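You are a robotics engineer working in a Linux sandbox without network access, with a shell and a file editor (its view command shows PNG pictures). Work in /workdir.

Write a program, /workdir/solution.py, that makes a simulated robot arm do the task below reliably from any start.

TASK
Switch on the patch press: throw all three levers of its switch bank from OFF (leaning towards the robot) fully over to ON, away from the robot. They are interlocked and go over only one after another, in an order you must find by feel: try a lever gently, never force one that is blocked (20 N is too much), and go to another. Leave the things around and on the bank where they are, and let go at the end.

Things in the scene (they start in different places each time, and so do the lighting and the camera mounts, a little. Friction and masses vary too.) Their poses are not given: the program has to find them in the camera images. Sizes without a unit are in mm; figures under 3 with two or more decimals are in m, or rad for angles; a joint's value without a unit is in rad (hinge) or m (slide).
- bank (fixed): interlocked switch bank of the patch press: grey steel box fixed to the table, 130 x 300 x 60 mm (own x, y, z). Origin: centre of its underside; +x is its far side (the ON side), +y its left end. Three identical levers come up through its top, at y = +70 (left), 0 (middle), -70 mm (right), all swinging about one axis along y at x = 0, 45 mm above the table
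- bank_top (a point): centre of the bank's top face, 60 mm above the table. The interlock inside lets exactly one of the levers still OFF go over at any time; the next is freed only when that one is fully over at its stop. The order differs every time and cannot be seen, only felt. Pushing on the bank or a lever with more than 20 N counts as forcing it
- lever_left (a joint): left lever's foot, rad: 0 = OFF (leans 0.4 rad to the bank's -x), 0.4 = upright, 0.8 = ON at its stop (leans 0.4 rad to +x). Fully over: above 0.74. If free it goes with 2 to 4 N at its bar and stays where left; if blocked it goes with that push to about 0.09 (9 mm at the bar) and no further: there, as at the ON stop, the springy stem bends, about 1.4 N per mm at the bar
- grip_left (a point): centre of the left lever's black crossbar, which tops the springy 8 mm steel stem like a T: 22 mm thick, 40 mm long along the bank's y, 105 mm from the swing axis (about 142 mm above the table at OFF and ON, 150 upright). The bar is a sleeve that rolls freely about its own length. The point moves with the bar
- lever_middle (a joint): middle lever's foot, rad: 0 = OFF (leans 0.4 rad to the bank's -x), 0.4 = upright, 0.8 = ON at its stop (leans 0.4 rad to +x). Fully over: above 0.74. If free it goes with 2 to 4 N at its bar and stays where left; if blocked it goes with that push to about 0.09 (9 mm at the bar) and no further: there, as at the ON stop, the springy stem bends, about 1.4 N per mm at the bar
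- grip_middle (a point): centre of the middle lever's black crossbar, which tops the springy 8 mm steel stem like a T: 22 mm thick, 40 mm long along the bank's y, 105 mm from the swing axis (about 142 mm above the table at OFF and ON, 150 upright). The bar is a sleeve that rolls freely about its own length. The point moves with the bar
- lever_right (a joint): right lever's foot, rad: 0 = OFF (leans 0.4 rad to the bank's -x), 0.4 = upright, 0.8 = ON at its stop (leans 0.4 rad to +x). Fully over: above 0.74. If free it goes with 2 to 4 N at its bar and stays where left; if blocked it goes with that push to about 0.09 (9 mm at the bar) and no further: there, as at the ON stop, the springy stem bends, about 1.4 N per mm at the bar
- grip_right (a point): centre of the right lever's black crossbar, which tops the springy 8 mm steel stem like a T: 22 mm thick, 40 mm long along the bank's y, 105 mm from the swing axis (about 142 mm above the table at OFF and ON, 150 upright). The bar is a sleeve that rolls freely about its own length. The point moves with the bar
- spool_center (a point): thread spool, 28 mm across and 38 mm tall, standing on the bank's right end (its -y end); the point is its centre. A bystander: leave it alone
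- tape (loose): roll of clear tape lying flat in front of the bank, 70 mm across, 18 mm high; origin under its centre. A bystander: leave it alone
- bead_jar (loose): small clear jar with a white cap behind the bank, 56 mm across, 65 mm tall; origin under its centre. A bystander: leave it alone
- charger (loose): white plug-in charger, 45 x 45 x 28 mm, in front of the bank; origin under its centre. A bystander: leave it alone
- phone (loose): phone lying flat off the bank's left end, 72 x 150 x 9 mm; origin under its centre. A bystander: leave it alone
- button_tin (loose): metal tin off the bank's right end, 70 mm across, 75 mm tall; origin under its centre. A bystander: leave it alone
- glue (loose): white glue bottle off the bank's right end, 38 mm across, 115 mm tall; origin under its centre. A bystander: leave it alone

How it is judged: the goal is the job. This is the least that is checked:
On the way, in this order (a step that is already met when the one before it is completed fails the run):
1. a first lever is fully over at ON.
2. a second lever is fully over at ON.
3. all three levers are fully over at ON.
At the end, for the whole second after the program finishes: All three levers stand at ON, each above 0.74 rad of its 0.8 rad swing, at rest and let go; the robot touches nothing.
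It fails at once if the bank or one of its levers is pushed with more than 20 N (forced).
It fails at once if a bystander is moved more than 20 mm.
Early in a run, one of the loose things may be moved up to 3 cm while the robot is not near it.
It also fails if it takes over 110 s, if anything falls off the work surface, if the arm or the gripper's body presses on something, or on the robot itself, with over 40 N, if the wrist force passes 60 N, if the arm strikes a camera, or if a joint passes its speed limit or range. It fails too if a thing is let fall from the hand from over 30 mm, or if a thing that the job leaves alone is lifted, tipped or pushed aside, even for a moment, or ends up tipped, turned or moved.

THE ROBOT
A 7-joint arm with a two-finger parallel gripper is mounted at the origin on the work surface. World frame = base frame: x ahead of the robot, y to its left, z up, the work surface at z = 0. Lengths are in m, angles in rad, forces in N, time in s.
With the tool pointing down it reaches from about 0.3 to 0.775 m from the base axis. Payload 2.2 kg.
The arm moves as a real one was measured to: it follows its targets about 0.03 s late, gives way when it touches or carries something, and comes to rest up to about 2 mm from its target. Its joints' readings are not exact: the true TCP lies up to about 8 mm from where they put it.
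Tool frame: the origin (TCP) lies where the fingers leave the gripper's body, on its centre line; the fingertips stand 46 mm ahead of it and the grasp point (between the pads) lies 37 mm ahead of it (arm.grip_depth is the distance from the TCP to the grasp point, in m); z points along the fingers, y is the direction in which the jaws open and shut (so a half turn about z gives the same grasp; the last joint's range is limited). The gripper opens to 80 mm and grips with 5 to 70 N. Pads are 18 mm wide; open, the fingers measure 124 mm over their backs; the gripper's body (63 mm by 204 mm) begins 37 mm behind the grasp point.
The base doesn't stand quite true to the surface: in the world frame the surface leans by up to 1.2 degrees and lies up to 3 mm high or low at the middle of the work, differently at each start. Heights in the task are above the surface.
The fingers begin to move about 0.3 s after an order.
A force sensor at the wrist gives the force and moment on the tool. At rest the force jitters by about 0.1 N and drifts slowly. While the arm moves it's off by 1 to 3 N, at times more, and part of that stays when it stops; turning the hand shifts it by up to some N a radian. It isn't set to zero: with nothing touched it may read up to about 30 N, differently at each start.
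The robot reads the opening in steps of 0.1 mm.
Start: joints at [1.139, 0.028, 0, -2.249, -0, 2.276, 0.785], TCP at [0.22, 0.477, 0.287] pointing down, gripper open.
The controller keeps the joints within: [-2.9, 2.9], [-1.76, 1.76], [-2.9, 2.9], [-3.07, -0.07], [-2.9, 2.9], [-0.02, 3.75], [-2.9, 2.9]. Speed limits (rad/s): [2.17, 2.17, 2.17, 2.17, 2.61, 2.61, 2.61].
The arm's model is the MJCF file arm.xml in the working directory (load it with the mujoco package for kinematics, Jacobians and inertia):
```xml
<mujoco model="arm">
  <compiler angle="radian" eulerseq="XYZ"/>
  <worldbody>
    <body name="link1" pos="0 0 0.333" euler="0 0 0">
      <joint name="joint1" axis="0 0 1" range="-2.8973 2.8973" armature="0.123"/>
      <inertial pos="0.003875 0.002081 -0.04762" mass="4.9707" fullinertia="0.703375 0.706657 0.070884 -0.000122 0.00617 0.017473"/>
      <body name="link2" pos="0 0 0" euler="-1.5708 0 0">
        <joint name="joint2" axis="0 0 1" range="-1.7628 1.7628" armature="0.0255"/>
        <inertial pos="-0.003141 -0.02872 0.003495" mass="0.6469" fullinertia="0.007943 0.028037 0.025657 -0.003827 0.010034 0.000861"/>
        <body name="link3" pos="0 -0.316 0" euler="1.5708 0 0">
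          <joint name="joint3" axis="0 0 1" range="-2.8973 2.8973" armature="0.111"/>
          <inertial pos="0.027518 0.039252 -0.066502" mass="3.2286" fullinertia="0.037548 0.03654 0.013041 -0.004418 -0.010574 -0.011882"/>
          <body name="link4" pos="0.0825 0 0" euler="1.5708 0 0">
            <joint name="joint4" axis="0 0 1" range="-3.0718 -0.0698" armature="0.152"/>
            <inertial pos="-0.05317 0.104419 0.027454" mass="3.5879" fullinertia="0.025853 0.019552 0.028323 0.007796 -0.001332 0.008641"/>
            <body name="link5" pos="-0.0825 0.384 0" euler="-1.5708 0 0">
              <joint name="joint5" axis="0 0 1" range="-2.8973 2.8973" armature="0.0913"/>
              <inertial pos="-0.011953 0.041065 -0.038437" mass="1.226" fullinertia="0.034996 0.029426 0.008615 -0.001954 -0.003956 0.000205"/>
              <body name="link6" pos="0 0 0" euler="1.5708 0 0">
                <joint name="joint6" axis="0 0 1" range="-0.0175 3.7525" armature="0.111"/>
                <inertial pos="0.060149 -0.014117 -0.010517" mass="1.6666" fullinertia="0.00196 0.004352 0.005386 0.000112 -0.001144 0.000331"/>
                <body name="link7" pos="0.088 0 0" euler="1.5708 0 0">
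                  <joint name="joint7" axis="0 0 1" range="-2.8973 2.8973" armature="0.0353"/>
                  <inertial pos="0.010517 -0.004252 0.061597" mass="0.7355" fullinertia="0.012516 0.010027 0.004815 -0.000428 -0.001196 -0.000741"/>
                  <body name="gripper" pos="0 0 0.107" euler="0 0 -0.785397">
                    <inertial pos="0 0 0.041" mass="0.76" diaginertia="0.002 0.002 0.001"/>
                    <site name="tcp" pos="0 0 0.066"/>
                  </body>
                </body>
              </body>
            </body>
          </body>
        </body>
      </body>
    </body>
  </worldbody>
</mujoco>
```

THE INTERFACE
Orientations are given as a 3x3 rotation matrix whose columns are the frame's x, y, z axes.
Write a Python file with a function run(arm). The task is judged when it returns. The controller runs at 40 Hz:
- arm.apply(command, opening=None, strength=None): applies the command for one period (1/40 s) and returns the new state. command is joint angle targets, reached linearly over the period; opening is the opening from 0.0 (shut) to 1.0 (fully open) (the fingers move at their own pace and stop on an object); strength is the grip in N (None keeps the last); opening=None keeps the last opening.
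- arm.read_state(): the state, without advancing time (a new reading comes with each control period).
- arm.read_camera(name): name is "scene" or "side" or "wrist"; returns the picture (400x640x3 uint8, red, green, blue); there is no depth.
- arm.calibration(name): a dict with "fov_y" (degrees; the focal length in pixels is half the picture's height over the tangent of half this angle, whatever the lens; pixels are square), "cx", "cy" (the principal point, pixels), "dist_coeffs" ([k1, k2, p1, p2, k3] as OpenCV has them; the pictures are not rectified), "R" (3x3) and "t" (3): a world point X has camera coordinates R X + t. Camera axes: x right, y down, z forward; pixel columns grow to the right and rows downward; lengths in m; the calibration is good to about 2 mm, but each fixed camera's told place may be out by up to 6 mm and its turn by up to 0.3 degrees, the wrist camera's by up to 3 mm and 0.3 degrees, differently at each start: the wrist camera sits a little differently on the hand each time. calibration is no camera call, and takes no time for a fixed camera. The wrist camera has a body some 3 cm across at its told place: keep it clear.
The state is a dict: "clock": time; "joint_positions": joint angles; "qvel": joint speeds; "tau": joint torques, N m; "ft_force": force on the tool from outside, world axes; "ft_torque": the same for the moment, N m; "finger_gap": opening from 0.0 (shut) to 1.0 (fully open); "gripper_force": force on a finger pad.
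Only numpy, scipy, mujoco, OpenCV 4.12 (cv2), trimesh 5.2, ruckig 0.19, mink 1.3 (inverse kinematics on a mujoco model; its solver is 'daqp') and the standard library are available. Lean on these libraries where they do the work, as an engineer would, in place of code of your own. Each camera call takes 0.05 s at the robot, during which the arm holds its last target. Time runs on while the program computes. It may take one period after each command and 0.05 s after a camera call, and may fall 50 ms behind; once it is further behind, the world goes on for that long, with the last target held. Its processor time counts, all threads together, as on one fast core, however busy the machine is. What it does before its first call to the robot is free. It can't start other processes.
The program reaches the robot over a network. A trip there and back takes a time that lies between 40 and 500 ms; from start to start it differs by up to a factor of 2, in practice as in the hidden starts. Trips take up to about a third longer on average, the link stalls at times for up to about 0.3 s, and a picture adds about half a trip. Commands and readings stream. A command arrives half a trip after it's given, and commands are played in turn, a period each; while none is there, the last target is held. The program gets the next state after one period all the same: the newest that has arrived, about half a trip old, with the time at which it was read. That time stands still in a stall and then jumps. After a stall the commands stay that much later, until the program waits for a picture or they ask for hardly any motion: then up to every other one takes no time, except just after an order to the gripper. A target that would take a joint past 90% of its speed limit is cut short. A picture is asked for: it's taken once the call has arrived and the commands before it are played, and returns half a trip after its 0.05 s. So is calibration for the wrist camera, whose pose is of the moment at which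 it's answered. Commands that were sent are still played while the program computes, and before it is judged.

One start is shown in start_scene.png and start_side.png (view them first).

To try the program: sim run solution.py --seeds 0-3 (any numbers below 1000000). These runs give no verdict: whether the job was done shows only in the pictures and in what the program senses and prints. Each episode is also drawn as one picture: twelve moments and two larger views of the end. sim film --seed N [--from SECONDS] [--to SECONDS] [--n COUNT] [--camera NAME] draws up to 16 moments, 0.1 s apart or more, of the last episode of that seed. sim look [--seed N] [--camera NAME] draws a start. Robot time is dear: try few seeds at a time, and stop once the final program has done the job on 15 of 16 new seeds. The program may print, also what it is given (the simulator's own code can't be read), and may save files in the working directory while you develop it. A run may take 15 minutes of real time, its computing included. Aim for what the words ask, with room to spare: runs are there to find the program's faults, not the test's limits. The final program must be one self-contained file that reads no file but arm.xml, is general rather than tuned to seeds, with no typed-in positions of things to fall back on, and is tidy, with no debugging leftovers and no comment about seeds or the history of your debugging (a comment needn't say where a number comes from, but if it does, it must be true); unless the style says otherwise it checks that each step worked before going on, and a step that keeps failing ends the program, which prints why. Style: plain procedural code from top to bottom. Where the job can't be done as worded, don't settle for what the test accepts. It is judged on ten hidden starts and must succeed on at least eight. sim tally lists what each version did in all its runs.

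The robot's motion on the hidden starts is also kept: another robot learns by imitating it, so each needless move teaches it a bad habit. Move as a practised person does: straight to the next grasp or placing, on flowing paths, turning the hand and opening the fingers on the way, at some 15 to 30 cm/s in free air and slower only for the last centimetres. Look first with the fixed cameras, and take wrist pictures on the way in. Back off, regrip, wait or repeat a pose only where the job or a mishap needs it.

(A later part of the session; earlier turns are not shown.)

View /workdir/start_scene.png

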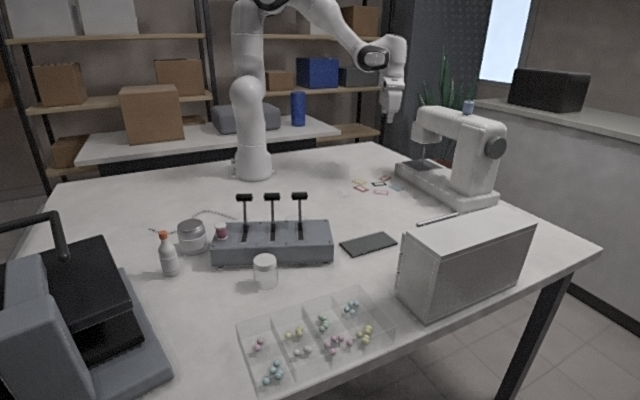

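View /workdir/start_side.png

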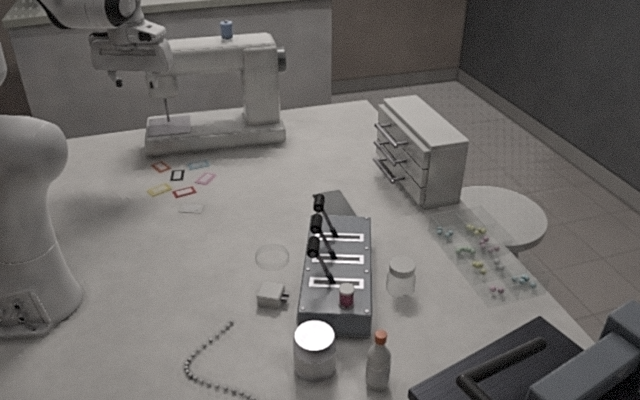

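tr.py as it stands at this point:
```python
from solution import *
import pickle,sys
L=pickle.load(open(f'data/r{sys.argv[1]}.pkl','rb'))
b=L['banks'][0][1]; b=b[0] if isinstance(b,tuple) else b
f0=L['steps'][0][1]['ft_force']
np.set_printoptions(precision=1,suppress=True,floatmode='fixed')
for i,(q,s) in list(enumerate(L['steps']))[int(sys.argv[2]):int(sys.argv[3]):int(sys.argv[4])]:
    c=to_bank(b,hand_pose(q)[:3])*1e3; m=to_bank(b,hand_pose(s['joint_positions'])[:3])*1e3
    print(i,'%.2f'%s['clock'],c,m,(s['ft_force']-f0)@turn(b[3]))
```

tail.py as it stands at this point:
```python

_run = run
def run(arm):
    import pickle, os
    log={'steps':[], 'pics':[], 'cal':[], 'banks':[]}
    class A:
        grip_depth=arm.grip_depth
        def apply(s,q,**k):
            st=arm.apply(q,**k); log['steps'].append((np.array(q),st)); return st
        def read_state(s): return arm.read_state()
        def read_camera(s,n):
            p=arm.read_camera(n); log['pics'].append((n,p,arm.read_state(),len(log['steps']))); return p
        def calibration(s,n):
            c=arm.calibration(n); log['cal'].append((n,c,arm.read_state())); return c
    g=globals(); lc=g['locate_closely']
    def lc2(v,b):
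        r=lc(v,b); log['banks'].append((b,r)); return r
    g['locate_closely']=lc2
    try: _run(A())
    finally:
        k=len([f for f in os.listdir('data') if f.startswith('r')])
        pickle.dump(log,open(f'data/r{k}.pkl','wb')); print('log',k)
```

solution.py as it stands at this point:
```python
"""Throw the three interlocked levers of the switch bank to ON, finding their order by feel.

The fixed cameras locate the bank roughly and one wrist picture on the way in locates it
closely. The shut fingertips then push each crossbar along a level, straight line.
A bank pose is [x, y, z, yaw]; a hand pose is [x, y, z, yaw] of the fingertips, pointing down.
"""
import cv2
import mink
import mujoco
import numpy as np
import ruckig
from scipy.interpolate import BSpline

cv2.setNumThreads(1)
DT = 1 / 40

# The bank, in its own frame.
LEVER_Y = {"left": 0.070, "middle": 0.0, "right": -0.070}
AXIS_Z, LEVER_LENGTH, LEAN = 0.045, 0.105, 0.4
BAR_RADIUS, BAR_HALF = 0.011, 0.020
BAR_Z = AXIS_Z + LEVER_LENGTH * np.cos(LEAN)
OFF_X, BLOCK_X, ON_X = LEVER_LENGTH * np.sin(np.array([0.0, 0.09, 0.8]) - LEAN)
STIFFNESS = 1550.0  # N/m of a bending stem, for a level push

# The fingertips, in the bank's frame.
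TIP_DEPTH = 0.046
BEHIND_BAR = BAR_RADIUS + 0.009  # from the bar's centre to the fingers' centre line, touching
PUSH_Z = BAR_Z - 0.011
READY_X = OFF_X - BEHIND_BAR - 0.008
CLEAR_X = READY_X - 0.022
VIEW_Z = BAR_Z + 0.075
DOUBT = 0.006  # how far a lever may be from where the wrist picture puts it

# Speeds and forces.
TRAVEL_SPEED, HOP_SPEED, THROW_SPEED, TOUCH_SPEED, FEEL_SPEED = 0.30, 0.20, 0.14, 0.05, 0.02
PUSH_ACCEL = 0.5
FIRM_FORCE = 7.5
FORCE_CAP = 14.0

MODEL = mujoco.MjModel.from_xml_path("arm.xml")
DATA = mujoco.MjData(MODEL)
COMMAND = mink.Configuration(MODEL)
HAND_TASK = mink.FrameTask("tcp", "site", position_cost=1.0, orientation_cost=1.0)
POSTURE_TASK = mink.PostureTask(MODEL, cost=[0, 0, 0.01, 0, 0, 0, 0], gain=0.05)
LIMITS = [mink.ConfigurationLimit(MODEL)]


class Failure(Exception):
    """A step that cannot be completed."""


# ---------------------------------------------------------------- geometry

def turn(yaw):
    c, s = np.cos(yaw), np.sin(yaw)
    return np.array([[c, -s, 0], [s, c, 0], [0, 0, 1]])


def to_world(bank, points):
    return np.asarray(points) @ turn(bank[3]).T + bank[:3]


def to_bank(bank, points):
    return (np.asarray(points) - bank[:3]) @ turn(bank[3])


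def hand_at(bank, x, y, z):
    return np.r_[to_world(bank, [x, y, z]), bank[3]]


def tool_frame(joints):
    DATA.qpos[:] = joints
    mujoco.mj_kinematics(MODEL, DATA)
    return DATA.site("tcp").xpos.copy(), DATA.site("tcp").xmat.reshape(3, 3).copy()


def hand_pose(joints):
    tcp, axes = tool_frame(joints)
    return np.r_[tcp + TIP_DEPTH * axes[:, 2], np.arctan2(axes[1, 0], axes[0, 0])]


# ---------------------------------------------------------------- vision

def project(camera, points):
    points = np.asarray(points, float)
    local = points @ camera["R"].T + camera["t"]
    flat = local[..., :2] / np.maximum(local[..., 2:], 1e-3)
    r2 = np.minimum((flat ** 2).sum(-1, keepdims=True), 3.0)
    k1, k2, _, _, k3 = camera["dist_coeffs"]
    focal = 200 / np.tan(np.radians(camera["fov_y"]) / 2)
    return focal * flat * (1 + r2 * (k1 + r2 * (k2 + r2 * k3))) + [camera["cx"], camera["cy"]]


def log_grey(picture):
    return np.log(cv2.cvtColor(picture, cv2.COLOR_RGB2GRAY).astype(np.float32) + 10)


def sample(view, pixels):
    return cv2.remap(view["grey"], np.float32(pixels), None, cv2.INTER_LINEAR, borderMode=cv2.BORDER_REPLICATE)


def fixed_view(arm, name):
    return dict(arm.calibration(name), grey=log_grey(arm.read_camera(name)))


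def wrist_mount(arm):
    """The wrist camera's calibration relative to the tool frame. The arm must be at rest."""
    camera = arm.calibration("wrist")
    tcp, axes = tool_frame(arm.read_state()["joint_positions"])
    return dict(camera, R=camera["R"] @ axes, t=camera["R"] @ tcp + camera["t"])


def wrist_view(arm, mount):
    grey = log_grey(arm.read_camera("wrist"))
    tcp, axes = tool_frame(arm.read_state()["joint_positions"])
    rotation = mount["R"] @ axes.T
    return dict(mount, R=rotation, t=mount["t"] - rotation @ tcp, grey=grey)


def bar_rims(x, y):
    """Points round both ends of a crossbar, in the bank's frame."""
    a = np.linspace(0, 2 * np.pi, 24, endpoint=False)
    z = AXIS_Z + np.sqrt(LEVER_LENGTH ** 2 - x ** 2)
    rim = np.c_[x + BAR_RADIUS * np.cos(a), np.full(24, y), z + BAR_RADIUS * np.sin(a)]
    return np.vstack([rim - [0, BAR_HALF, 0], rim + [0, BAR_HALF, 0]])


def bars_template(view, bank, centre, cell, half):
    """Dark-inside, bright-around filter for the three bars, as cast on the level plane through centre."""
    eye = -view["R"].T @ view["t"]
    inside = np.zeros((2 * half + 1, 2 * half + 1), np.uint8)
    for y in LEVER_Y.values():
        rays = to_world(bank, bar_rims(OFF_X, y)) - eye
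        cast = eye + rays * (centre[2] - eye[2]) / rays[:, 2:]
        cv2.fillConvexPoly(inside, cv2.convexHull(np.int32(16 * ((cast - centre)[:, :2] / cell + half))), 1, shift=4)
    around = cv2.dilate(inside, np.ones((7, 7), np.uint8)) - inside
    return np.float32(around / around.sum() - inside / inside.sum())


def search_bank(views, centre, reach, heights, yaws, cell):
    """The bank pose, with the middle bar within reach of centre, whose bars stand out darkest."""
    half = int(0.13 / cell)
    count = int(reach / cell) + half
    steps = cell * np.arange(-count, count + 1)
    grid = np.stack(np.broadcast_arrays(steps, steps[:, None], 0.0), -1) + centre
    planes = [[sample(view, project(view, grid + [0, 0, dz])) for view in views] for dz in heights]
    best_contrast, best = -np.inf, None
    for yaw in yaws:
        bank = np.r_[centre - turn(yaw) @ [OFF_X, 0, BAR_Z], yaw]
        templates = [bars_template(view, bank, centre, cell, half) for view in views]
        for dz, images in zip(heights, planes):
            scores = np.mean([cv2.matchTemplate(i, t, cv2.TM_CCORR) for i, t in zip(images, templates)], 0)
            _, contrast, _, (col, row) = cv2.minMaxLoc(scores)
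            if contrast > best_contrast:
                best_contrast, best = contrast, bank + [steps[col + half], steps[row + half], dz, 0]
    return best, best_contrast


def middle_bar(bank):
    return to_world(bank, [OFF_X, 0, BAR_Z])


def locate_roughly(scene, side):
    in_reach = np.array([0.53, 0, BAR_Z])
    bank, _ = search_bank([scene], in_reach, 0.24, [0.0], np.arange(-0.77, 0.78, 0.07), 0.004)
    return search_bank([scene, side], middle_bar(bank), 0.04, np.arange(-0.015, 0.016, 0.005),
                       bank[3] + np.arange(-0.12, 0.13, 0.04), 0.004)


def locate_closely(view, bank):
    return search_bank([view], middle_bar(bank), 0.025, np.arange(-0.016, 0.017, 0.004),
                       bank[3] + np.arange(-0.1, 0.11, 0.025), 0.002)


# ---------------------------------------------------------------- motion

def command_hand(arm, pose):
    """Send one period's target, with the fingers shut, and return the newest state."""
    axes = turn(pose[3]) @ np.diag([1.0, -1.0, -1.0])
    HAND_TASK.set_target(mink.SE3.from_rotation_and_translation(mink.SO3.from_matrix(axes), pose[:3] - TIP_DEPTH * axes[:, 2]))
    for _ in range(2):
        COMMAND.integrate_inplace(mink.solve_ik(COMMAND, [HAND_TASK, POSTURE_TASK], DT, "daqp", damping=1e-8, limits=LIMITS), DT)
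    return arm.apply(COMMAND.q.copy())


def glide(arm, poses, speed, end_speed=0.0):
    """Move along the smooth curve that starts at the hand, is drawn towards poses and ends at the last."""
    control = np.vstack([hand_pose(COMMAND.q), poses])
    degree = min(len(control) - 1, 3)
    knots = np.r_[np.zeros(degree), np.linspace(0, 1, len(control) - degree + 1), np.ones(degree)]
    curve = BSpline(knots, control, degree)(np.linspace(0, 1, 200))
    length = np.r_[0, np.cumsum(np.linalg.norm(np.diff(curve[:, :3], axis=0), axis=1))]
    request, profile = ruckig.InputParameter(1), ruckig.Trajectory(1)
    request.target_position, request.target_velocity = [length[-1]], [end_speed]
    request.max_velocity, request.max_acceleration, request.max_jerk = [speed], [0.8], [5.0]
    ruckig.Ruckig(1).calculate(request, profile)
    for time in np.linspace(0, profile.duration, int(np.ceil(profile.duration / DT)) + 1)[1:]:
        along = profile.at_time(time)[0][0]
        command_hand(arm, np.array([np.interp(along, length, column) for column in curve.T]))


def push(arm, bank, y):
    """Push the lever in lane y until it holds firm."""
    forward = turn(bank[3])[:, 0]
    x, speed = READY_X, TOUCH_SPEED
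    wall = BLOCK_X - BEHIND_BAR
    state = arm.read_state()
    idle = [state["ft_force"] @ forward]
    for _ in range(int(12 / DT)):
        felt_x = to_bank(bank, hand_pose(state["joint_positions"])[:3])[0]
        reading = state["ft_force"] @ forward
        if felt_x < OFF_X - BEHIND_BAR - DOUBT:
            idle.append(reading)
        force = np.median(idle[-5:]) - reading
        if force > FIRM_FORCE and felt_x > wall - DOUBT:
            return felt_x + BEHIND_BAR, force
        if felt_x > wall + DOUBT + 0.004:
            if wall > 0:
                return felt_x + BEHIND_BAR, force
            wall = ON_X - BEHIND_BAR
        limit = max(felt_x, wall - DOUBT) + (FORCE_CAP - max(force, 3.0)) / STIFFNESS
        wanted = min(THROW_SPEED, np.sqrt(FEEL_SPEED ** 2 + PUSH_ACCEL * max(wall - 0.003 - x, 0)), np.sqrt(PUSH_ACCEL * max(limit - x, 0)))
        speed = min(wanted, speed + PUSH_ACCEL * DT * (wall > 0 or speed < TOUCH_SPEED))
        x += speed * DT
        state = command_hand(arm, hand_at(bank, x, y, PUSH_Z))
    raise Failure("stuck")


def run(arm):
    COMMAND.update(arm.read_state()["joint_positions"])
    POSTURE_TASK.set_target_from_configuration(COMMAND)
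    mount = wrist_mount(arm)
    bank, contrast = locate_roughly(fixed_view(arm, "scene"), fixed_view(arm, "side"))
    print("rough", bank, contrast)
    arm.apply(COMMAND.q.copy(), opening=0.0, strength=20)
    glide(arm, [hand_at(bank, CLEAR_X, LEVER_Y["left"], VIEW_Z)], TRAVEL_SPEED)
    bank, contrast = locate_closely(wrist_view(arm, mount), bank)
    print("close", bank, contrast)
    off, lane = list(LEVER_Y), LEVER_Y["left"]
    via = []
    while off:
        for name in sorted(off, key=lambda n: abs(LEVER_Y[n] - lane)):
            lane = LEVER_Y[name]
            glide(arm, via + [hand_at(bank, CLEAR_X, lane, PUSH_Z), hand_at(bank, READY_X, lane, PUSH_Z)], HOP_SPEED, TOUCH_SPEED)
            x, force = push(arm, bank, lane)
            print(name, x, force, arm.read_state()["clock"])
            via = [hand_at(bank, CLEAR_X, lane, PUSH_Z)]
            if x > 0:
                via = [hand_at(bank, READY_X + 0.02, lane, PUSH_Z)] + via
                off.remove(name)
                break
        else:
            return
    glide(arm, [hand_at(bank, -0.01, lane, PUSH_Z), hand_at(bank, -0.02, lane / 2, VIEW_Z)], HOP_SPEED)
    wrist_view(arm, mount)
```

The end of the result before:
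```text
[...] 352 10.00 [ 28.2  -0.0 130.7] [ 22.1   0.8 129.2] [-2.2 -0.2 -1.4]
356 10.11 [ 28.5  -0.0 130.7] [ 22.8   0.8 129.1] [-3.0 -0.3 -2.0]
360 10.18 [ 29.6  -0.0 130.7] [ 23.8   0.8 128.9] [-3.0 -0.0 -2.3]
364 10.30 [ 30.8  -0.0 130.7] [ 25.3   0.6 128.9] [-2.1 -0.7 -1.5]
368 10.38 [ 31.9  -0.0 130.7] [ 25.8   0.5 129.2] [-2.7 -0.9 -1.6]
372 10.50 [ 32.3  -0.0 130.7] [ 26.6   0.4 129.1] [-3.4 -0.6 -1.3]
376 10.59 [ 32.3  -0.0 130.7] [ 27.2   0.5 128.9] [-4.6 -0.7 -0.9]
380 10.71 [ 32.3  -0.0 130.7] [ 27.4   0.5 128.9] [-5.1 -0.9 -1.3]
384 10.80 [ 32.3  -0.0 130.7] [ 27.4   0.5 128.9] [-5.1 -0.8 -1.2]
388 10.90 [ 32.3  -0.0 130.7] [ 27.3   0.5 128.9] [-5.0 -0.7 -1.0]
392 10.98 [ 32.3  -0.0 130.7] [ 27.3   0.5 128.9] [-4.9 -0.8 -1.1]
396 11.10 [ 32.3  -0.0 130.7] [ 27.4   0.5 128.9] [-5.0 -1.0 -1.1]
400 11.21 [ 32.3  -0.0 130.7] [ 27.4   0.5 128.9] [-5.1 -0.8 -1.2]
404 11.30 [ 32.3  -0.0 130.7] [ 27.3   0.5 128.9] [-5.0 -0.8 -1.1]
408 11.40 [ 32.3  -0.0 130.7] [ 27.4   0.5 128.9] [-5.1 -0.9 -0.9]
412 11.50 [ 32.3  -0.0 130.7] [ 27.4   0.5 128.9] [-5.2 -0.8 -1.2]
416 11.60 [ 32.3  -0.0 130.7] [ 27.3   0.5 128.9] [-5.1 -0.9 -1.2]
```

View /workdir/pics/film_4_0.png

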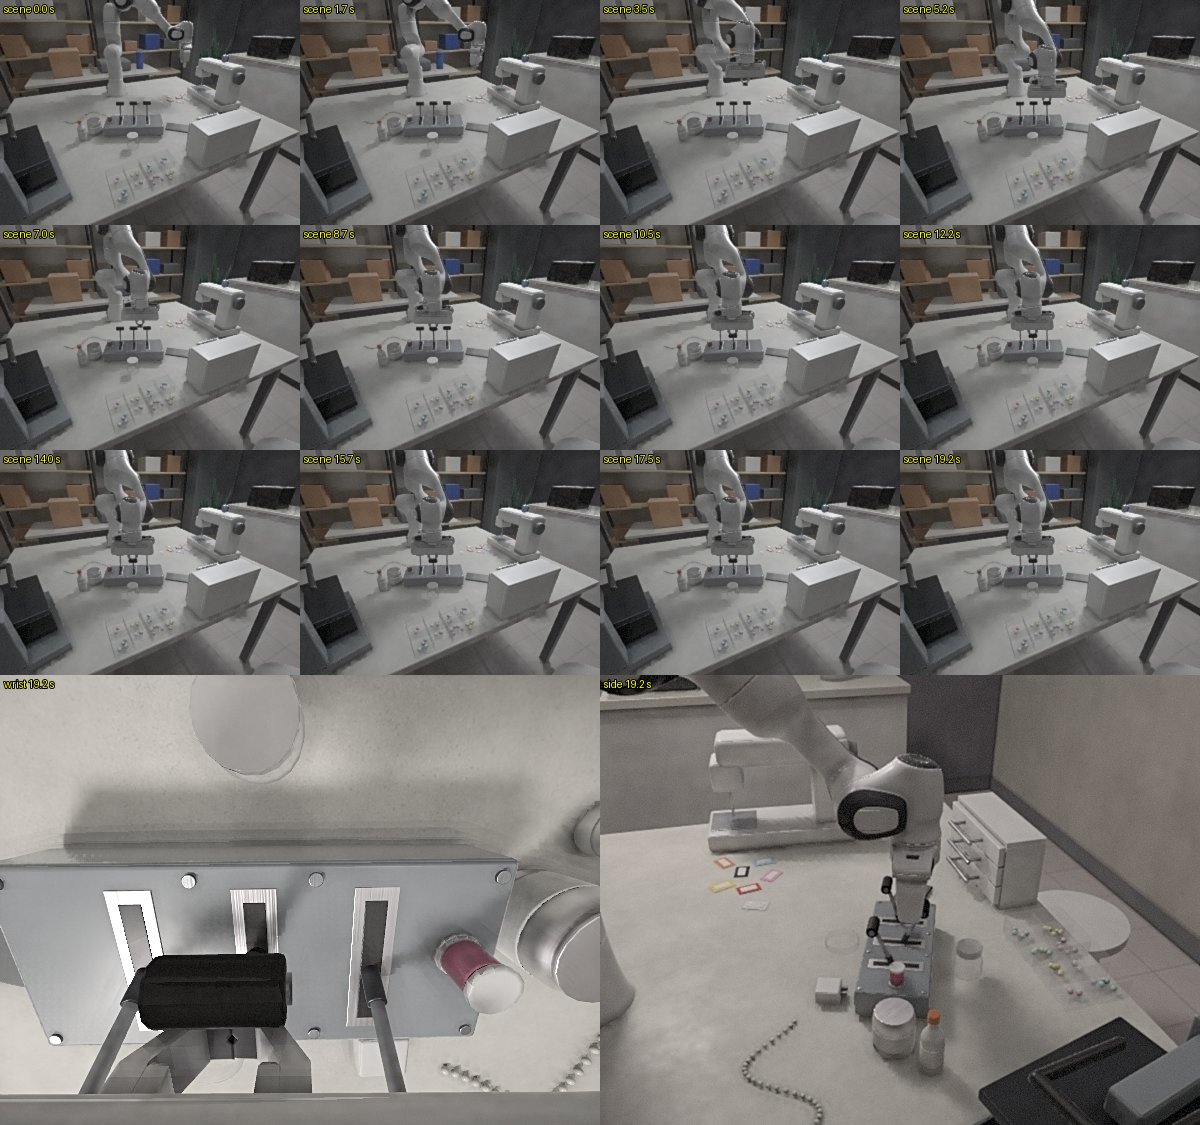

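```bash
cd /workdir; python tr.py 1 110 230 4; python tr.py 1 580 860 5; cat > t2.py <<'E'
from solution import *
import pickle,sys
def load(k):
    L=pickle.load(open(f'data/r{k}.pkl','rb'))
    class A:
        def calibration(s,n): return [c for c in L['cal'] if c[0]==n][0][1]
        def read_state(s): return s.st
        def read_camera(s,n): return s.p
    a=A(); a.st=[c for c in L['cal'] if c[0]=='wrist'][0][2]; m=wrist_mount(a)
    V=[]
    for n,p,st,i in L['pics']:
        a.p=p;a.st=st
        v=wrist_view(a,m) if n=='wrist' else fixed_view(a,n); v['pic']=p; V.append(v)
    return L,V
def draw(v,b,xs=(OFF_X,)*3,f=2):
    big=cv2.resize(v['pic'][:,:,::-1],None,fx=f,fy=f,interpolation=cv2.INTER_CUBIC)
    for x,y in zip(xs,LEVER_Y.values()):
        cv2.polylines(big,[cv2.convexHull(np.int32((project(v,to_world(b,bar_rims(x,y)))+.5)*f))],True,(0,255,0))
    return big
if __name__=='__main__':
    o=[]
    for k in sys.argv[1:]:
        L,V=load(k); o.append(draw(V[2],L['banks'][0][1][0]))
    cv2.imwrite('a.png',np.vstack(o))
E
python t2.py 0 1
```

View /workdir/a.png

```text
110 4.21 [-66.4  70.0 130.7] [-86.4  67.2 144.7] [-1.1 -0.3 -0.8]
114 4.29 [-61.4  70.0 130.7] [-81.3  68.8 133.3] [-1.0  0.3 -1.0]
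118 4.39 [-56.6  70.0 130.7] [-73.2  69.5 128.2] [-0.7  0.2 -0.2]
122 4.51 [-54.1  70.0 130.7] [-66.3  69.4 130.4] [-0.6  0.1  0.5]
126 4.61 [-52.1  70.0 130.7] [-62.5  69.3 131.8] [-0.8 -0.1  0.8]
130 4.70 [-50.9  70.0 130.7] [-58.5  69.2 131.1] [-3.3 -0.2  0.7]
134 4.80 [-50.7  70.0 130.7] [-56.9  69.3 129.4] [-4.2  0.4  0.4]
138 4.90 [-49.0  70.0 130.7] [-55.1  69.3 129.9] [-4.4  0.3  0.3]
142 4.99 [-47.6  70.0 130.7] [-53.7  69.3 130.3] [-4.4  0.0  0.7]
146 5.10 [-46.8  70.0 130.7] [-52.9  69.3 130.3] [-4.6  0.5  0.4]
150 5.19 [-45.8  70.0 130.7] [-51.7  69.3 130.3] [-4.7  0.3  1.2]
154 5.31 [-44.0  70.0 130.7] [-49.7  69.3 130.4] [-4.4  0.5  1.0]
158 5.41 [-42.6  70.0 130.7] [-49.0  69.4 130.3] [-4.8  0.3  0.9]
162 5.50 [-42.6  70.0 130.7] [-48.6  69.4 130.3] [-5.3  0.2  1.1]
166 5.59 [-42.4  70.0 130.7] [-47.8  69.4 130.4] [-6.2  0.5  1.4]
170 5.71 [-42.2  70.0 130.7] [-46.8  69.4 130.1] [-7.6  0.5  1.5]
174 5.78 [-42.2  70.0 130.7] [-46.8  69.4 130.0] [-7.7  0.7  1.6]
178 5.89 [-42.2  70.0 130.7] [-46.8  69.4 130.0] [-7.8  0.5  1.5]
182 5.99 [-42.2  70.0 130.7] [-46.8  69.4 130.0] [-7.9  0.6  1.5]
186 6.09 [-43.0  70.0 130.7] [-46.8  69.4 130.0] [-7.7  0.5  1.5]
190 6.21 [-48.5  69.6 130.7] [-46.8  69.4 130.0] [-7.7  0.5  1.6]
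194 6.29 [-60.7  65.8 130.7] [-46.8  69.4 130.0] [-7.7  0.6  1.6]
198 6.40 [-74.3  53.9 130.7] [-46.8  69.4 130.0] [-7.6  0.5  1.9]
202 6.50 [-81.9  35.9 130.7] [-49.2  69.4 129.2] [-3.1 -0.4  0.2]
206 6.60 [-82.4  17.3 130.7] [-57.1  68.0 129.2] [ 0.8  1.6 -0.3]
210 6.69 [-77.4   4.5 130.7] [-71.5  59.3 129.8] [-2.5  1.5  1.0]
214 6.78 [-71.4   0.3 130.7] [-82.8  41.2 131.0] [-3.4  1.6 -0.3]
218 6.88 [-66.4  -0.0 130.7] [-85.6  20.7 131.6] [-1.0 -1.1  0.4]
222 7.01 [-61.4  -0.0 130.7] [-79.5   1.0 131.3] [-1.8 -1.5  0.1]
226 7.11 [-56.6  -0.0 130.7] [-72.1  -1.8 130.3] [-0.4  0.3  0.4]
580 15.96 [-41.0  -0.0 130.7] [-45.5  -0.4 129.9] [-7.7  0.6  1.5]
585 16.04 [-41.1  -0.0 130.7] [-45.5  -0.4 129.9] [-7.6  0.6  1.2]
590 16.21 [-45.2  -0.2 130.7] [-45.5  -0.4 129.9] [-7.6  0.5  1.3]
595 16.33 [-59.7  -4.1 130.7] [-45.5  -0.4 129.9] [-7.5  0.6  1.5]
600 16.45 [-76.4 -20.0 130.7] [-46.4  -0.3 129.5] [-5.5  0.1  1.3]
605 16.52 [-82.9 -43.4 130.7] [-50.0  -0.4 128.9] [-0.8  0.8 -1.0]
610 16.68 [-79.0 -63.1 130.7] [-70.7 -10.8 129.9] [-0.9  2.0  0.7]
615 16.83 [-71.4 -69.7 130.7] [-85.7 -41.9 131.6] [-1.3 -0.0 -1.0]
620 16.96 [-65.1 -70.0 130.7] [-83.0 -63.9 131.4] [-1.1 -2.1  1.5]
625 17.05 [-58.9 -70.0 130.7] [-77.0 -69.8 130.4] [-0.9 -0.8 -0.1]
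630 17.21 [-54.6 -70.0 130.7] [-67.1 -70.3 130.4] [-0.7  0.7 -0.2]
635 17.30 [-52.1 -70.0 130.7] [-63.3 -70.3 130.9] [-1.0 -0.1  0.0]
640 17.46 [-50.6 -70.0 130.7] [-56.6 -70.3 130.5] [-2.9 -0.2  1.0]
645 17.57 [-49.3 -70.0 130.7] [-55.8 -70.3 129.7] [-4.6  0.4  0.2]
650 17.69 [-47.9 -70.0 130.7] [-54.1 -70.3 130.2] [-4.0  0.5  0.4]
655 17.83 [-47.0 -70.0 130.7] [-52.6 -70.3 130.1] [-4.4  0.7  0.5]
660 17.96 [-45.2 -70.0 130.7] [-51.5 -70.3 130.0] [-4.7  0.6  0.1]
665 18.02 [-44.0 -70.0 130.7] [-50.6 -70.3 130.1] [-4.4  0.5  0.5]
670 18.20 [-42.7 -70.0 130.7] [-48.8 -70.3 130.2] [-4.3  0.3  0.8]
675 18.33 [-41.4 -70.0 130.7] [-47.7 -70.3 130.2] [-4.4  0.3  0.6]
680 18.46 [-40.5 -70.0 130.7] [-46.3 -70.3 130.3] [-4.9  0.3  1.0]
685 18.57 [-38.7 -70.0 130.7] [-44.6 -70.2 130.3] [-4.5  0.5  0.7]
690 18.69 [-37.1 -70.0 130.7] [-43.6 -70.2 130.2] [-4.2  0.3  0.7]
695 18.82 [-36.4 -70.0 130.7] [-42.2 -70.2 130.3] [-4.8  0.3  0.8]
700 18.95 [-31.4 -70.0 130.7] [-40.3 -70.2 130.3] [-4.0  0.4  0.7]
705 19.07 [-18.7 -70.0 130.7] [-39.4 -70.2 130.3] [-4.6  0.2  0.7]
710 19.21 [ -3.2 -70.0 130.7] [-35.7 -70.1 130.6] [-6.3  0.5  1.0]
715 19.30 [  8.2 -70.0 130.7] [-29.4 -70.0 130.7] [-4.9  0.3  0.4]
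720 19.46 [ 15.6 -70.0 130.7] [-12.2 -69.8 130.6] [-4.9  0.1  0.8]
725 19.57 [ 19.0 -70.0 130.7] [  2.1 -69.7 129.7] [-3.4  1.0  0.2]
730 19.68 [ 21.3 -70.0 130.7] [ 10.2 -69.6 129.4] [-4.6  1.1  0.2]
735 19.83 [ 22.0 -70.0 130.7] [ 15.8 -69.6 130.0] [-3.5  1.0 -0.1]
740 19.94 [ 24.1 -70.0 130.7] [ 17.6 -69.7 129.9] [-4.1  1.3 -0.1]
745 20.08 [ 25.7 -70.0 130.7] [ 19.2 -69.6 129.8] [-4.2  1.5 -0.0]
750 20.19 [ 26.9 -70.0 130.7] [ 20.4 -69.6 129.9] [-4.3  1.7  0.1]
755 20.32 [ 28.7 -70.0 130.7] [ 22.5 -69.6 129.9] [-3.9  1.4  0.1]
760 20.46 [ 30.8 -70.0 130.7] [ 24.0 -69.6 129.8] [-3.6  1.4 -0.2]
765 20.56 [ 31.4 -70.0 130.7] [ 24.8 -69.6 129.9] [-4.4  1.2 -0.2]
770 20.68 [ 32.6 -70.0 130.7] [ 26.6 -69.5 129.7] [-5.4  1.2  0.4]
775 20.82 [ 32.8 -70.0 130.7] [ 27.4 -69.6 129.4] [-6.5  1.5  0.4]
780 20.95 [ 32.8 -70.0 130.7] [ 27.7 -69.5 129.4] [-7.4  1.3 -0.1]
785 21.08 [ 32.8 -70.0 130.7] [ 28.1 -69.6 129.2] [-7.7  1.6  0.3]
790 21.19 [ 32.8 -70.0 130.7] [ 28.1 -69.6 129.2] [-7.7  1.7  0.5]
795 21.32 [ 32.8 -70.0 130.7] [ 28.1 -69.6 129.2] [-7.7  1.5  0.4]
800 21.43 [ 32.8 -70.0 130.7] [ 28.1 -69.6 129.2] [-7.9  1.7  0.5]
805 21.57 [ 32.8 -70.0 130.7] [ 28.1 -69.6 129.2] [-7.8  1.6  0.4]
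810 21.71 [ 32.8 -70.0 130.7] [ 28.1 -69.6 129.2] [-7.7  1.6  0.4]
815 21.78 [ 32.8 -70.0 130.7] [ 28.1 -69.6 129.2] [-7.7  1.6  0.3]
820 21.96 [ 32.8 -70.0 130.7] [ 28.1 -69.6 129.2] [-7.7  1.5  0.4]
825 22.02 [ 32.8 -70.0 130.7] [ 28.1 -69.6 129.2] [-7.7  1.6  0.3]
830 22.20 [ 32.8 -70.0 130.7] [ 28.1 -69.6 129.2] [-7.8  1.5  0.7]
835 22.33 [ 32.8 -70.0 130.7] [ 28.1 -69.6 129.2] [-7.8  1.6  0.5]
840 22.45 [ 32.8 -70.0 130.7] [ 28.1 -69.6 129.2] [-7.7  1.5  0.3]
845 22.57 [ 32.8 -70.0 130.7] [ 28.1 -69.6 129.2] [-7.7  1.6  0.3]
850 22.71 [ 32.8 -70.0 130.7] [ 28.1 -69.6 129.2] [-7.6  1.6  0.3]
855 22.79 [ 32.8 -70.0 130.7] [ 28.1 -69.6 129.2] [-7.6  1.5  0.5]
```

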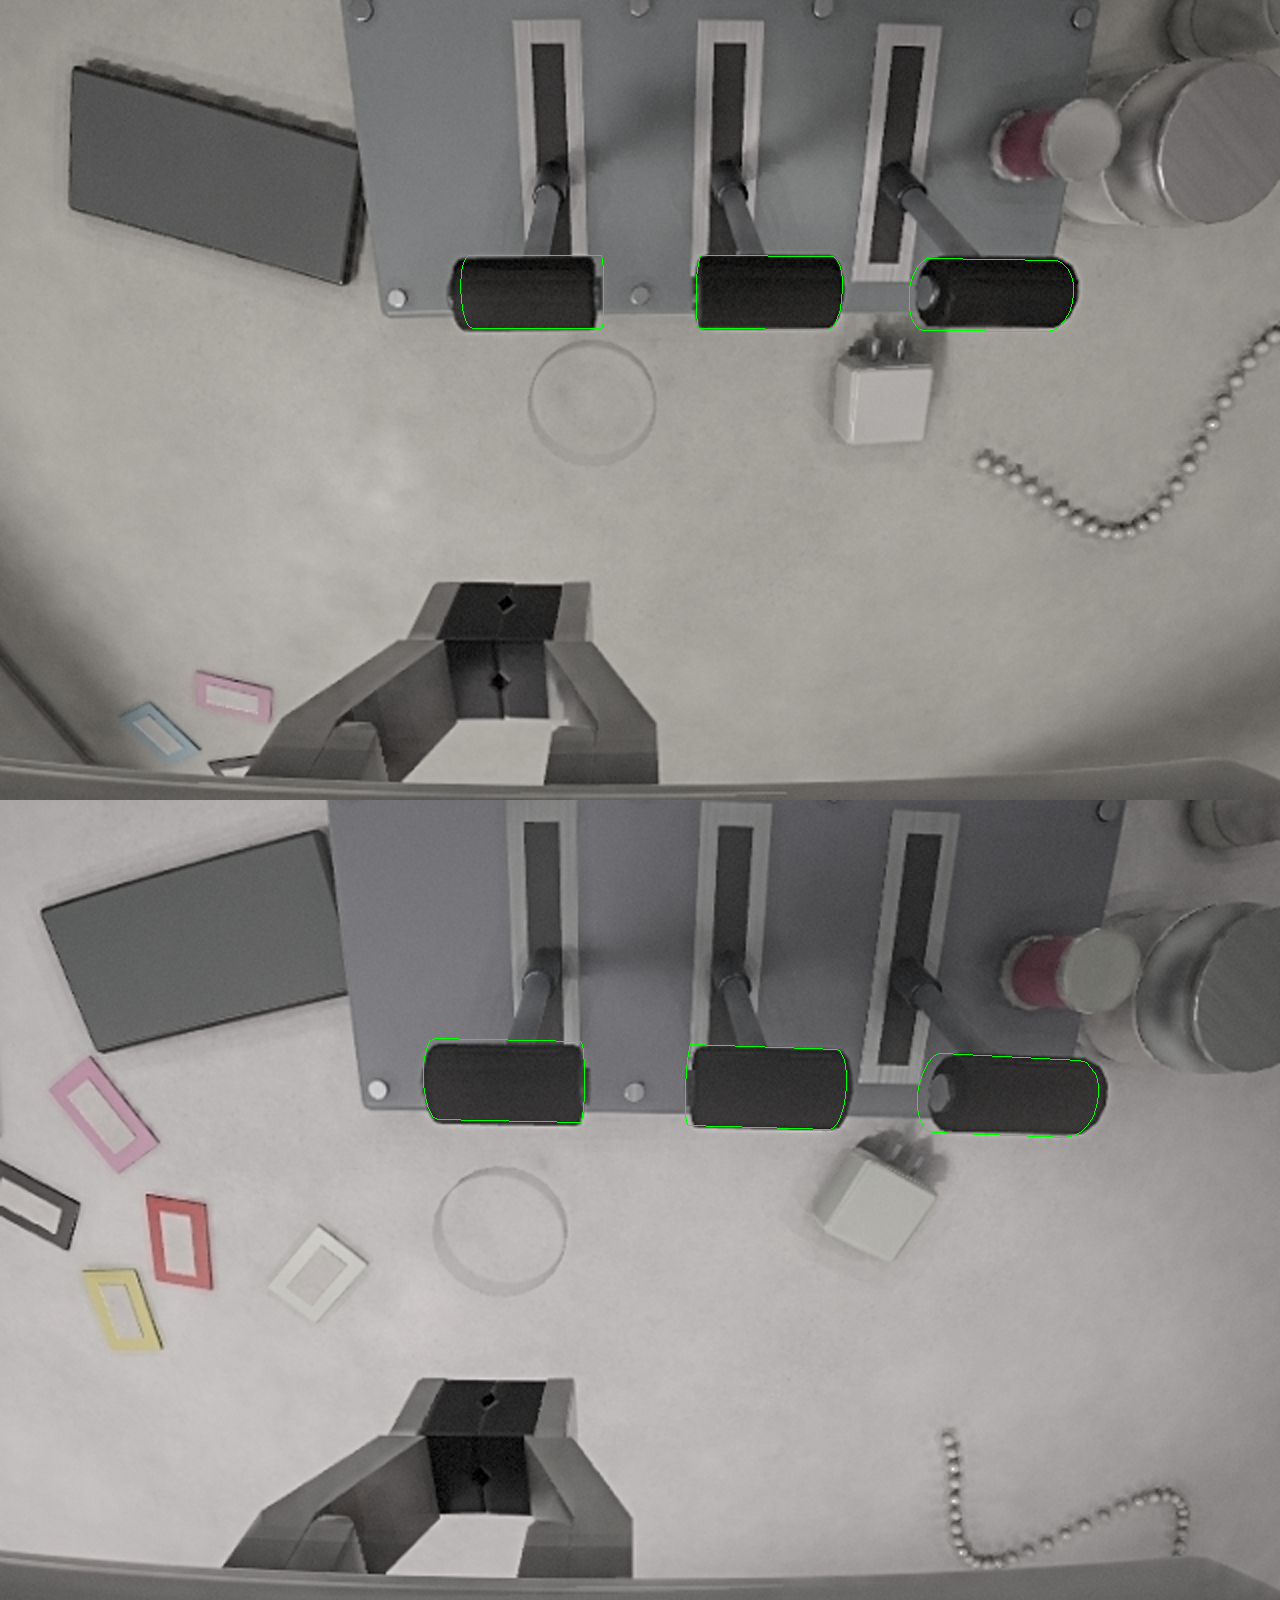

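```bash
cd /workdir; python - <<'E'
s=open('solution.py').read()
s=s.replace("from scipy.interpolate import BSpline\n","from scipy.interpolate import BSpline\nfrom scipy.optimize import least_squares\n")
a=s.index("# The bank, in its own frame."); b=s.index("MODEL =")
s=s[:a]+'''# The bank, in its own frame.
LEVER_Y = {"left": 0.070, "middle": 0.0, "right": -0.070}
AXIS_Z, LEVER_LENGTH, LEAN = 0.045, 0.105, 0.4
BAR_RADIUS, BAR_HALF, BAR_CHAMFER = 0.011, 0.020, 0.0015
BAR_Z = AXIS_Z + LEVER_LENGTH * np.cos(LEAN)
OFF_X, BLOCK_X, ON_X = LEVER_LENGTH * np.sin(np.array([0.0, 0.09, 0.8]) - LEAN)
FULLY_OVER = 0.74

# The fingertips, in the bank's frame.
TIP_DEPTH = 0.046
BEHIND_BAR = BAR_RADIUS + 0.009  # from a bar's centre to the centre line of the fingers touching it
BELOW_BAR = 0.010  # from a bar's centre down to the fingertips, so that it meets the pads
PUSH_Z = BAR_Z - BELOW_BAR
READY_X = OFF_X - BEHIND_BAR - 0.008  # where a push starts
CLEAR_X = READY_X - 0.022  # where the fingers pass from lever to lever
VIEW_Z = BAR_Z + 0.070
DOUBT = 0.006  # how far a lever may be from where the wrist picture puts it

# Speeds (m/s), forces (N) and stiffnesses (N/m).
TRAVEL_SPEED, HOP_SPEED, THROW_SPEED, TOUCH_SPEED, FEEL_SPEED = 0.30, 0.20, 0.15, 0.05, 0.02
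PUSH_ACCEL = 0.5
SLIDE_FORCE = 3.0  # moves a free lever
FIRM_FORCE = 7.5  # the lever is against the interlock or its stop
FORCE_CAP = 12.0  # the most that the commands under way may build up
STEM_STIFFNESS, ARM_STIFFNESS = 1550.0, 1500.0

MIN_CONTRAST = 0.25  # log brightness by which the bars must be darker than their surroundings
TRIES = 3

'''+s[b:]
a=s.index("def bar_rims"); b=s.index("def bars_template")
s=s[:a]+'''def bar_rims(x, y):
    """Points round the chamfered ends of the crossbar at x, y, in the bank's frame."""
    a = np.linspace(0, 2 * np.pi, 24, endpoint=False)
    ring = np.c_[np.cos(a), np.zeros(24), np.sin(a)]
    rims = [(BAR_RADIUS - cut) * ring + [0, end * (BAR_HALF - BAR_CHAMFER + cut), 0]
            for end in (-1, 1) for cut in (0, BAR_CHAMFER)]
    return np.vstack(rims) + [x, y, bar_height(x)]


def bar_outline(view, bank, x, y):
    """Evenly spread points of a bar's silhouette (bank's frame), their pixels and outward normals."""
    rims = bar_rims(x, y)
    pixels = project(view, to_world(bank, rims))
    hull = cv2.convexHull(np.float32(pixels), returnPoints=False)[:, 0]
    hull = np.r_[hull, hull[0]]
    length = np.r_[0, np.cumsum(np.linalg.norm(np.diff(pixels[hull], axis=0), axis=1))]
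    along = np.linspace(0, length[-1], 60, endpoint=False)
    points = np.column_stack([np.interp(along, length, column) for column in rims[hull].T])
    pixels = project(view, to_world(bank, points))
    tangents = np.roll(pixels, -1, 0) - np.roll(pixels, 1, 0)
    normals = tangents[:, ::-1] * [1, -1] / np.linalg.norm(tangents, axis=1, keepdims=True)
    return points, pixels, normals


def edge_strength(view, pixels, normals, offsets):
    """How much brighter the picture gets outwards, at each offset along each normal."""
    spots = pixels[:, None] + offsets[:, None] * normals[:, None]
    return sample(view, spots + normals[:, None]) - sample(view, spots - normals[:, None])


'''+s[b:]
s=s.replace('''def tool_frame(''','''def bar_height(x):
    return AXIS_Z + np.sqrt(LEVER_LENGTH ** 2 - x ** 2)


def tool_frame(''')
a=s.index("def locate_roughly"); b=s.index("# ---------------------------------------------------------------- motion")
s=s[:a]+'''def fit_edges(view, bank, reach):
    """Adjust the bank pose so that the bars' silhouettes lie on the edges within reach pixels."""
    outlines = [bar_outline(view, bank, OFF_X, y) for y in LEVER_Y.values()]
    points, pixels, normals = map(np.vstack, zip(*outlines))
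    offsets = np.arange(-reach, reach + 0.1, 0.25)
    edges = pixels + offsets[edge_strength(view, pixels, normals, offsets).argmax(1), None] * normals

    def misses(pose):
        return ((project(view, to_world(pose, points)) - edges) * normals).sum(1)

    fit = least_squares(misses, bank, loss="soft_l1", f_scale=0.5, x_scale=[1, 1, 1, 10], ftol=1e-4)
    return fit.x, np.median(np.abs(fit.fun))


def locate_roughly(arm):
    """The bank pose from the fixed cameras: the scene camera searches the arm's reach, the side one adds depth."""
    for _ in range(TRIES):
        scene, side = fixed_view(arm, "scene"), fixed_view(arm, "side")
        bank, _ = search_bank([scene], np.array([0.53, 0, BAR_Z]), 0.24, [0.0], np.arange(-0.77, 0.78, 0.07), 0.004)
        bank, contrast = search_bank([scene, side], middle_bar(bank), 0.04, np.arange(-0.015, 0.016, 0.005),
                                     bank[3] + np.arange(-0.12, 0.13, 0.04), 0.004)
        if contrast > MIN_CONTRAST:
            return bank
    raise Failure("the fixed cameras do not show the three levers")


def locate_closely(arm, mount, rough):
    """The bank pose as the arm's own joint readings have it, from a wrist picture."""
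    for _ in range(TRIES):
        view = wrist_view(arm, mount)
        bank, contrast = search_bank([view], middle_bar(rough), 0.035, np.arange(-0.024, 0.025, 0.006),
                                     rough[3] + np.arange(-0.15, 0.16, 0.03), 0.003)
        for reach in (8, 4, 2):
            bank, miss = fit_edges(view, bank, reach)
        if contrast > MIN_CONTRAST and miss < 1.0:
            return bank
    raise Failure("the wrist camera does not show the three levers at OFF")


def lever_angle(view, bank, y):
    """The angle of the lever in lane y: the one at which its bar's silhouette has the strongest edges."""
    def strength(angle):
        _, pixels, normals = bar_outline(view, bank, LEVER_LENGTH * np.sin(angle - LEAN), y)
        return edge_strength(view, pixels, normals, np.arange(-2.0, 2.1)).mean()

    return max(np.arange(-0.04, 0.9, 0.01), key=strength)


'''+s[b:]
a=s.index("def push(")
s=s[:a]+'''def push(arm, bank, y):
    """Push the lever in lane y until it holds firm. True if that is at its ON stop.

    The hand slows to a creep at the two places where the lever can hold firm. Readings come
    late, so there the command never leads the last reading by more than FORCE_CAP allows.
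    """
    forward = turn(bank[3])[:, 0]
    touch_x, block_x, stop_x = np.array([OFF_X, BLOCK_X, ON_X]) - BEHIND_BAR
    x, speed, free = READY_X, TOUCH_SPEED, False
    state = arm.read_state()
    idle = [state["ft_force"] @ forward]
    for _ in range(int(8 / DT)):
        felt_x = to_bank(bank, hand_pose(state["joint_positions"])[:3])[0]
        reading = state["ft_force"] @ forward
        if felt_x < touch_x - DOUBT / 2:
            idle.append(reading)
        force = np.median(idle[-6:]) - reading
        firm_x = stop_x if free else block_x
        near = felt_x > firm_x - DOUBT
        if force > (FIRM_FORCE if near else FORCE_CAP):
            return free and near
        if felt_x > stop_x + 2 * DOUBT + 0.004:
            raise Failure("the fingers went past the ON stop without feeling the lever")
        free = free or felt_x > block_x + DOUBT + 0.003 and force < FIRM_FORCE - 1

        lead = FORCE_CAP / ARM_STIFFNESS + (FORCE_CAP - max(force, SLIDE_FORCE)) / STEM_STIFFNESS
        room = max(felt_x, firm_x - DOUBT) + lead - x
        speed = min(speed + PUSH_ACCEL * DT,
                    THROW_SPEED if free else TOUCH_SPEED,
                    np.sqrt(FEEL_SPEED ** 2 + PUSH_ACCEL * max(firm_x + 0.002 - x, 0)),
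                    np.sqrt(PUSH_ACCEL * max(room, 0)))
        x += speed * DT
        z = bar_height(np.clip(x + BEHIND_BAR, OFF_X, ON_X)) - BELOW_BAR
        state = command_hand(arm, hand_at(bank, x, y, z))
    raise Failure("a push neither got on nor met a firm lever")


def hand_in_bank(bank):
    return to_bank(bank, hand_pose(COMMAND.q)[:3])


def try_lever(arm, bank, name):
    """Swing round in front of a lever and push it. True if it went over to its stop."""
    x, y, z = hand_in_bank(bank)
    lane = LEVER_Y[name]
    path = []
    if x > 0:
        path.append(hand_at(bank, READY_X + 0.02, y, z))
    if x > READY_X:
        path.append(hand_at(bank, CLEAR_X, y, z))
    path += [hand_at(bank, CLEAR_X, lane, PUSH_Z), hand_at(bank, READY_X, lane, PUSH_Z)]
    glide(arm, path, HOP_SPEED, TOUCH_SPEED)
    thrown = push(arm, bank, lane)
    print(f"{name} lever: {'thrown to its stop' if thrown else 'blocked'}")
    return thrown


def throw_levers(arm, bank, names):
    """Throw the named levers, always trying the nearest first."""
    off, last_thrown, dead_ends = list(names), None, 0
    while off:
        y = hand_in_bank(bank)[1]
        for name in sorted(off, key=lambda lever: abs(LEVER_Y[lever] - y)):
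            if try_lever(arm, bank, name):
                off.remove(name)
                last_thrown = name
                break
        else:
            dead_ends += 1
            if dead_ends == TRIES:
                raise Failure(f"none of the levers still OFF will go over: {', '.join(off)}")
            if last_thrown:  # it may be short of its stop, which keeps the next one locked
                try_lever(arm, bank, last_thrown)


def let_go(arm, bank):
    """Draw back from the lever and rise to where the wrist camera sees all three."""
    x, y, z = hand_in_bank(bank)
    glide(arm, [hand_at(bank, x - 0.035, y, z), hand_at(bank, x - 0.045, y, VIEW_Z)], HOP_SPEED)


def switch_on(arm):
    COMMAND.update(arm.read_state()["joint_positions"])
    POSTURE_TASK.set_target_from_configuration(COMMAND)
    mount = wrist_mount(arm)
    bank = locate_roughly(arm)

    arm.apply(COMMAND.q.copy(), opening=0.0, strength=20)
    glide(arm, [hand_at(bank, CLEAR_X - 0.01, LEVER_Y["left"] + 0.02, VIEW_Z)], TRAVEL_SPEED)
    bank = locate_closely(arm, mount, bank)
    if arm.read_state()["finger_gap"] > 0.05:
        raise Failure("the fingers did not shut")

    off = list(LEVER_Y)
    for _ in range(TRIES):
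        throw_levers(arm, bank, off)
        let_go(arm, bank)
        view = wrist_view(arm, mount)
        angles = {name: lever_angle(view, bank, y) for name, y in LEVER_Y.items()}
        print("angles seen:", ", ".join(f"{name} {angle:.2f}" for name, angle in angles.items()))
        off = [name for name, angle in angles.items() if angle < FULLY_OVER]
        if not off:
            return
    raise Failure(f"not fully over: {', '.join(off)}")


def run(arm):
    try:
        switch_on(arm)
        print("All three levers are ON.")
    except Failure as failure:
        print(f"Stopped: {failure}.")
'''
s=s.replace("x - 0.045, y, VIEW_Z","x - 0.045, y / 2, VIEW_Z")
open('solution.py','w').write(s)
E
sed -i 's/def lc2(v,b):/def lc2(a,m,b):/; s/r=lc(v,b)/r=lc(a,m,b)/' tail.py
cat > t3.py <<'E'
from t2 import *
import time
np.set_printoptions(precision=4,suppress=True)
o=[]
for k in sys.argv[1:]:
    L,V=load(k); view=V[2]; rough=L['banks'][0][0]; t=time.time()
    bank, contrast = search_bank([view], middle_bar(rough), 0.035, np.arange(-0.024, 0.025, 0.006),rough[3] + np.arange(-0.15, 0.16, 0.03), 0.003)
    b0=bank
    for r in (8,4,2): bank,m=fit_edges(view,bank,r)
    old=L['banks'][0][1]; old=old[0] if isinstance(old,tuple) else old
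    print(k,bank,'c %.2f miss %.2f'%(contrast,m),'rough',to_bank(bank,rough[:3]),rough[3]-bank[3],'old',to_bank(old,bank[:3]),'%.3f'%(time.time()-t),[round(lever_angle(view,bank,y),2) for y in LEVER_Y.values()], np.abs(L['pics'][2][2]['qvel']).max())
    o.append(draw(view,bank)[100:450])
cv2.imwrite('a.png',np.vstack(o))
E
python t3.py 0 1
```

View /workdir/a.png

```text
0 [ 0.5594 -0.0501  0.003  -0.3793] c 0.98 miss 0.68 rough [ 0.0039 -0.0086  0.007 ] -0.010698302560447293 old [0.0009 0.0019 0.005 ] 0.085 [np.float64(0.0), np.float64(0.0), np.float64(0.0)] 0.0019015151346777528
1 [0.5465 0.1161 0.0025 0.3666] c 0.69 miss 0.46 rough [ 0.0019 -0.0103 -0.0075] 0.013396227357457435 old [ 0.0001 -0.0002  0.0035] 0.079 [np.float64(0.0), np.float64(0.0), np.float64(0.0)] 0.0024042661097177327
```

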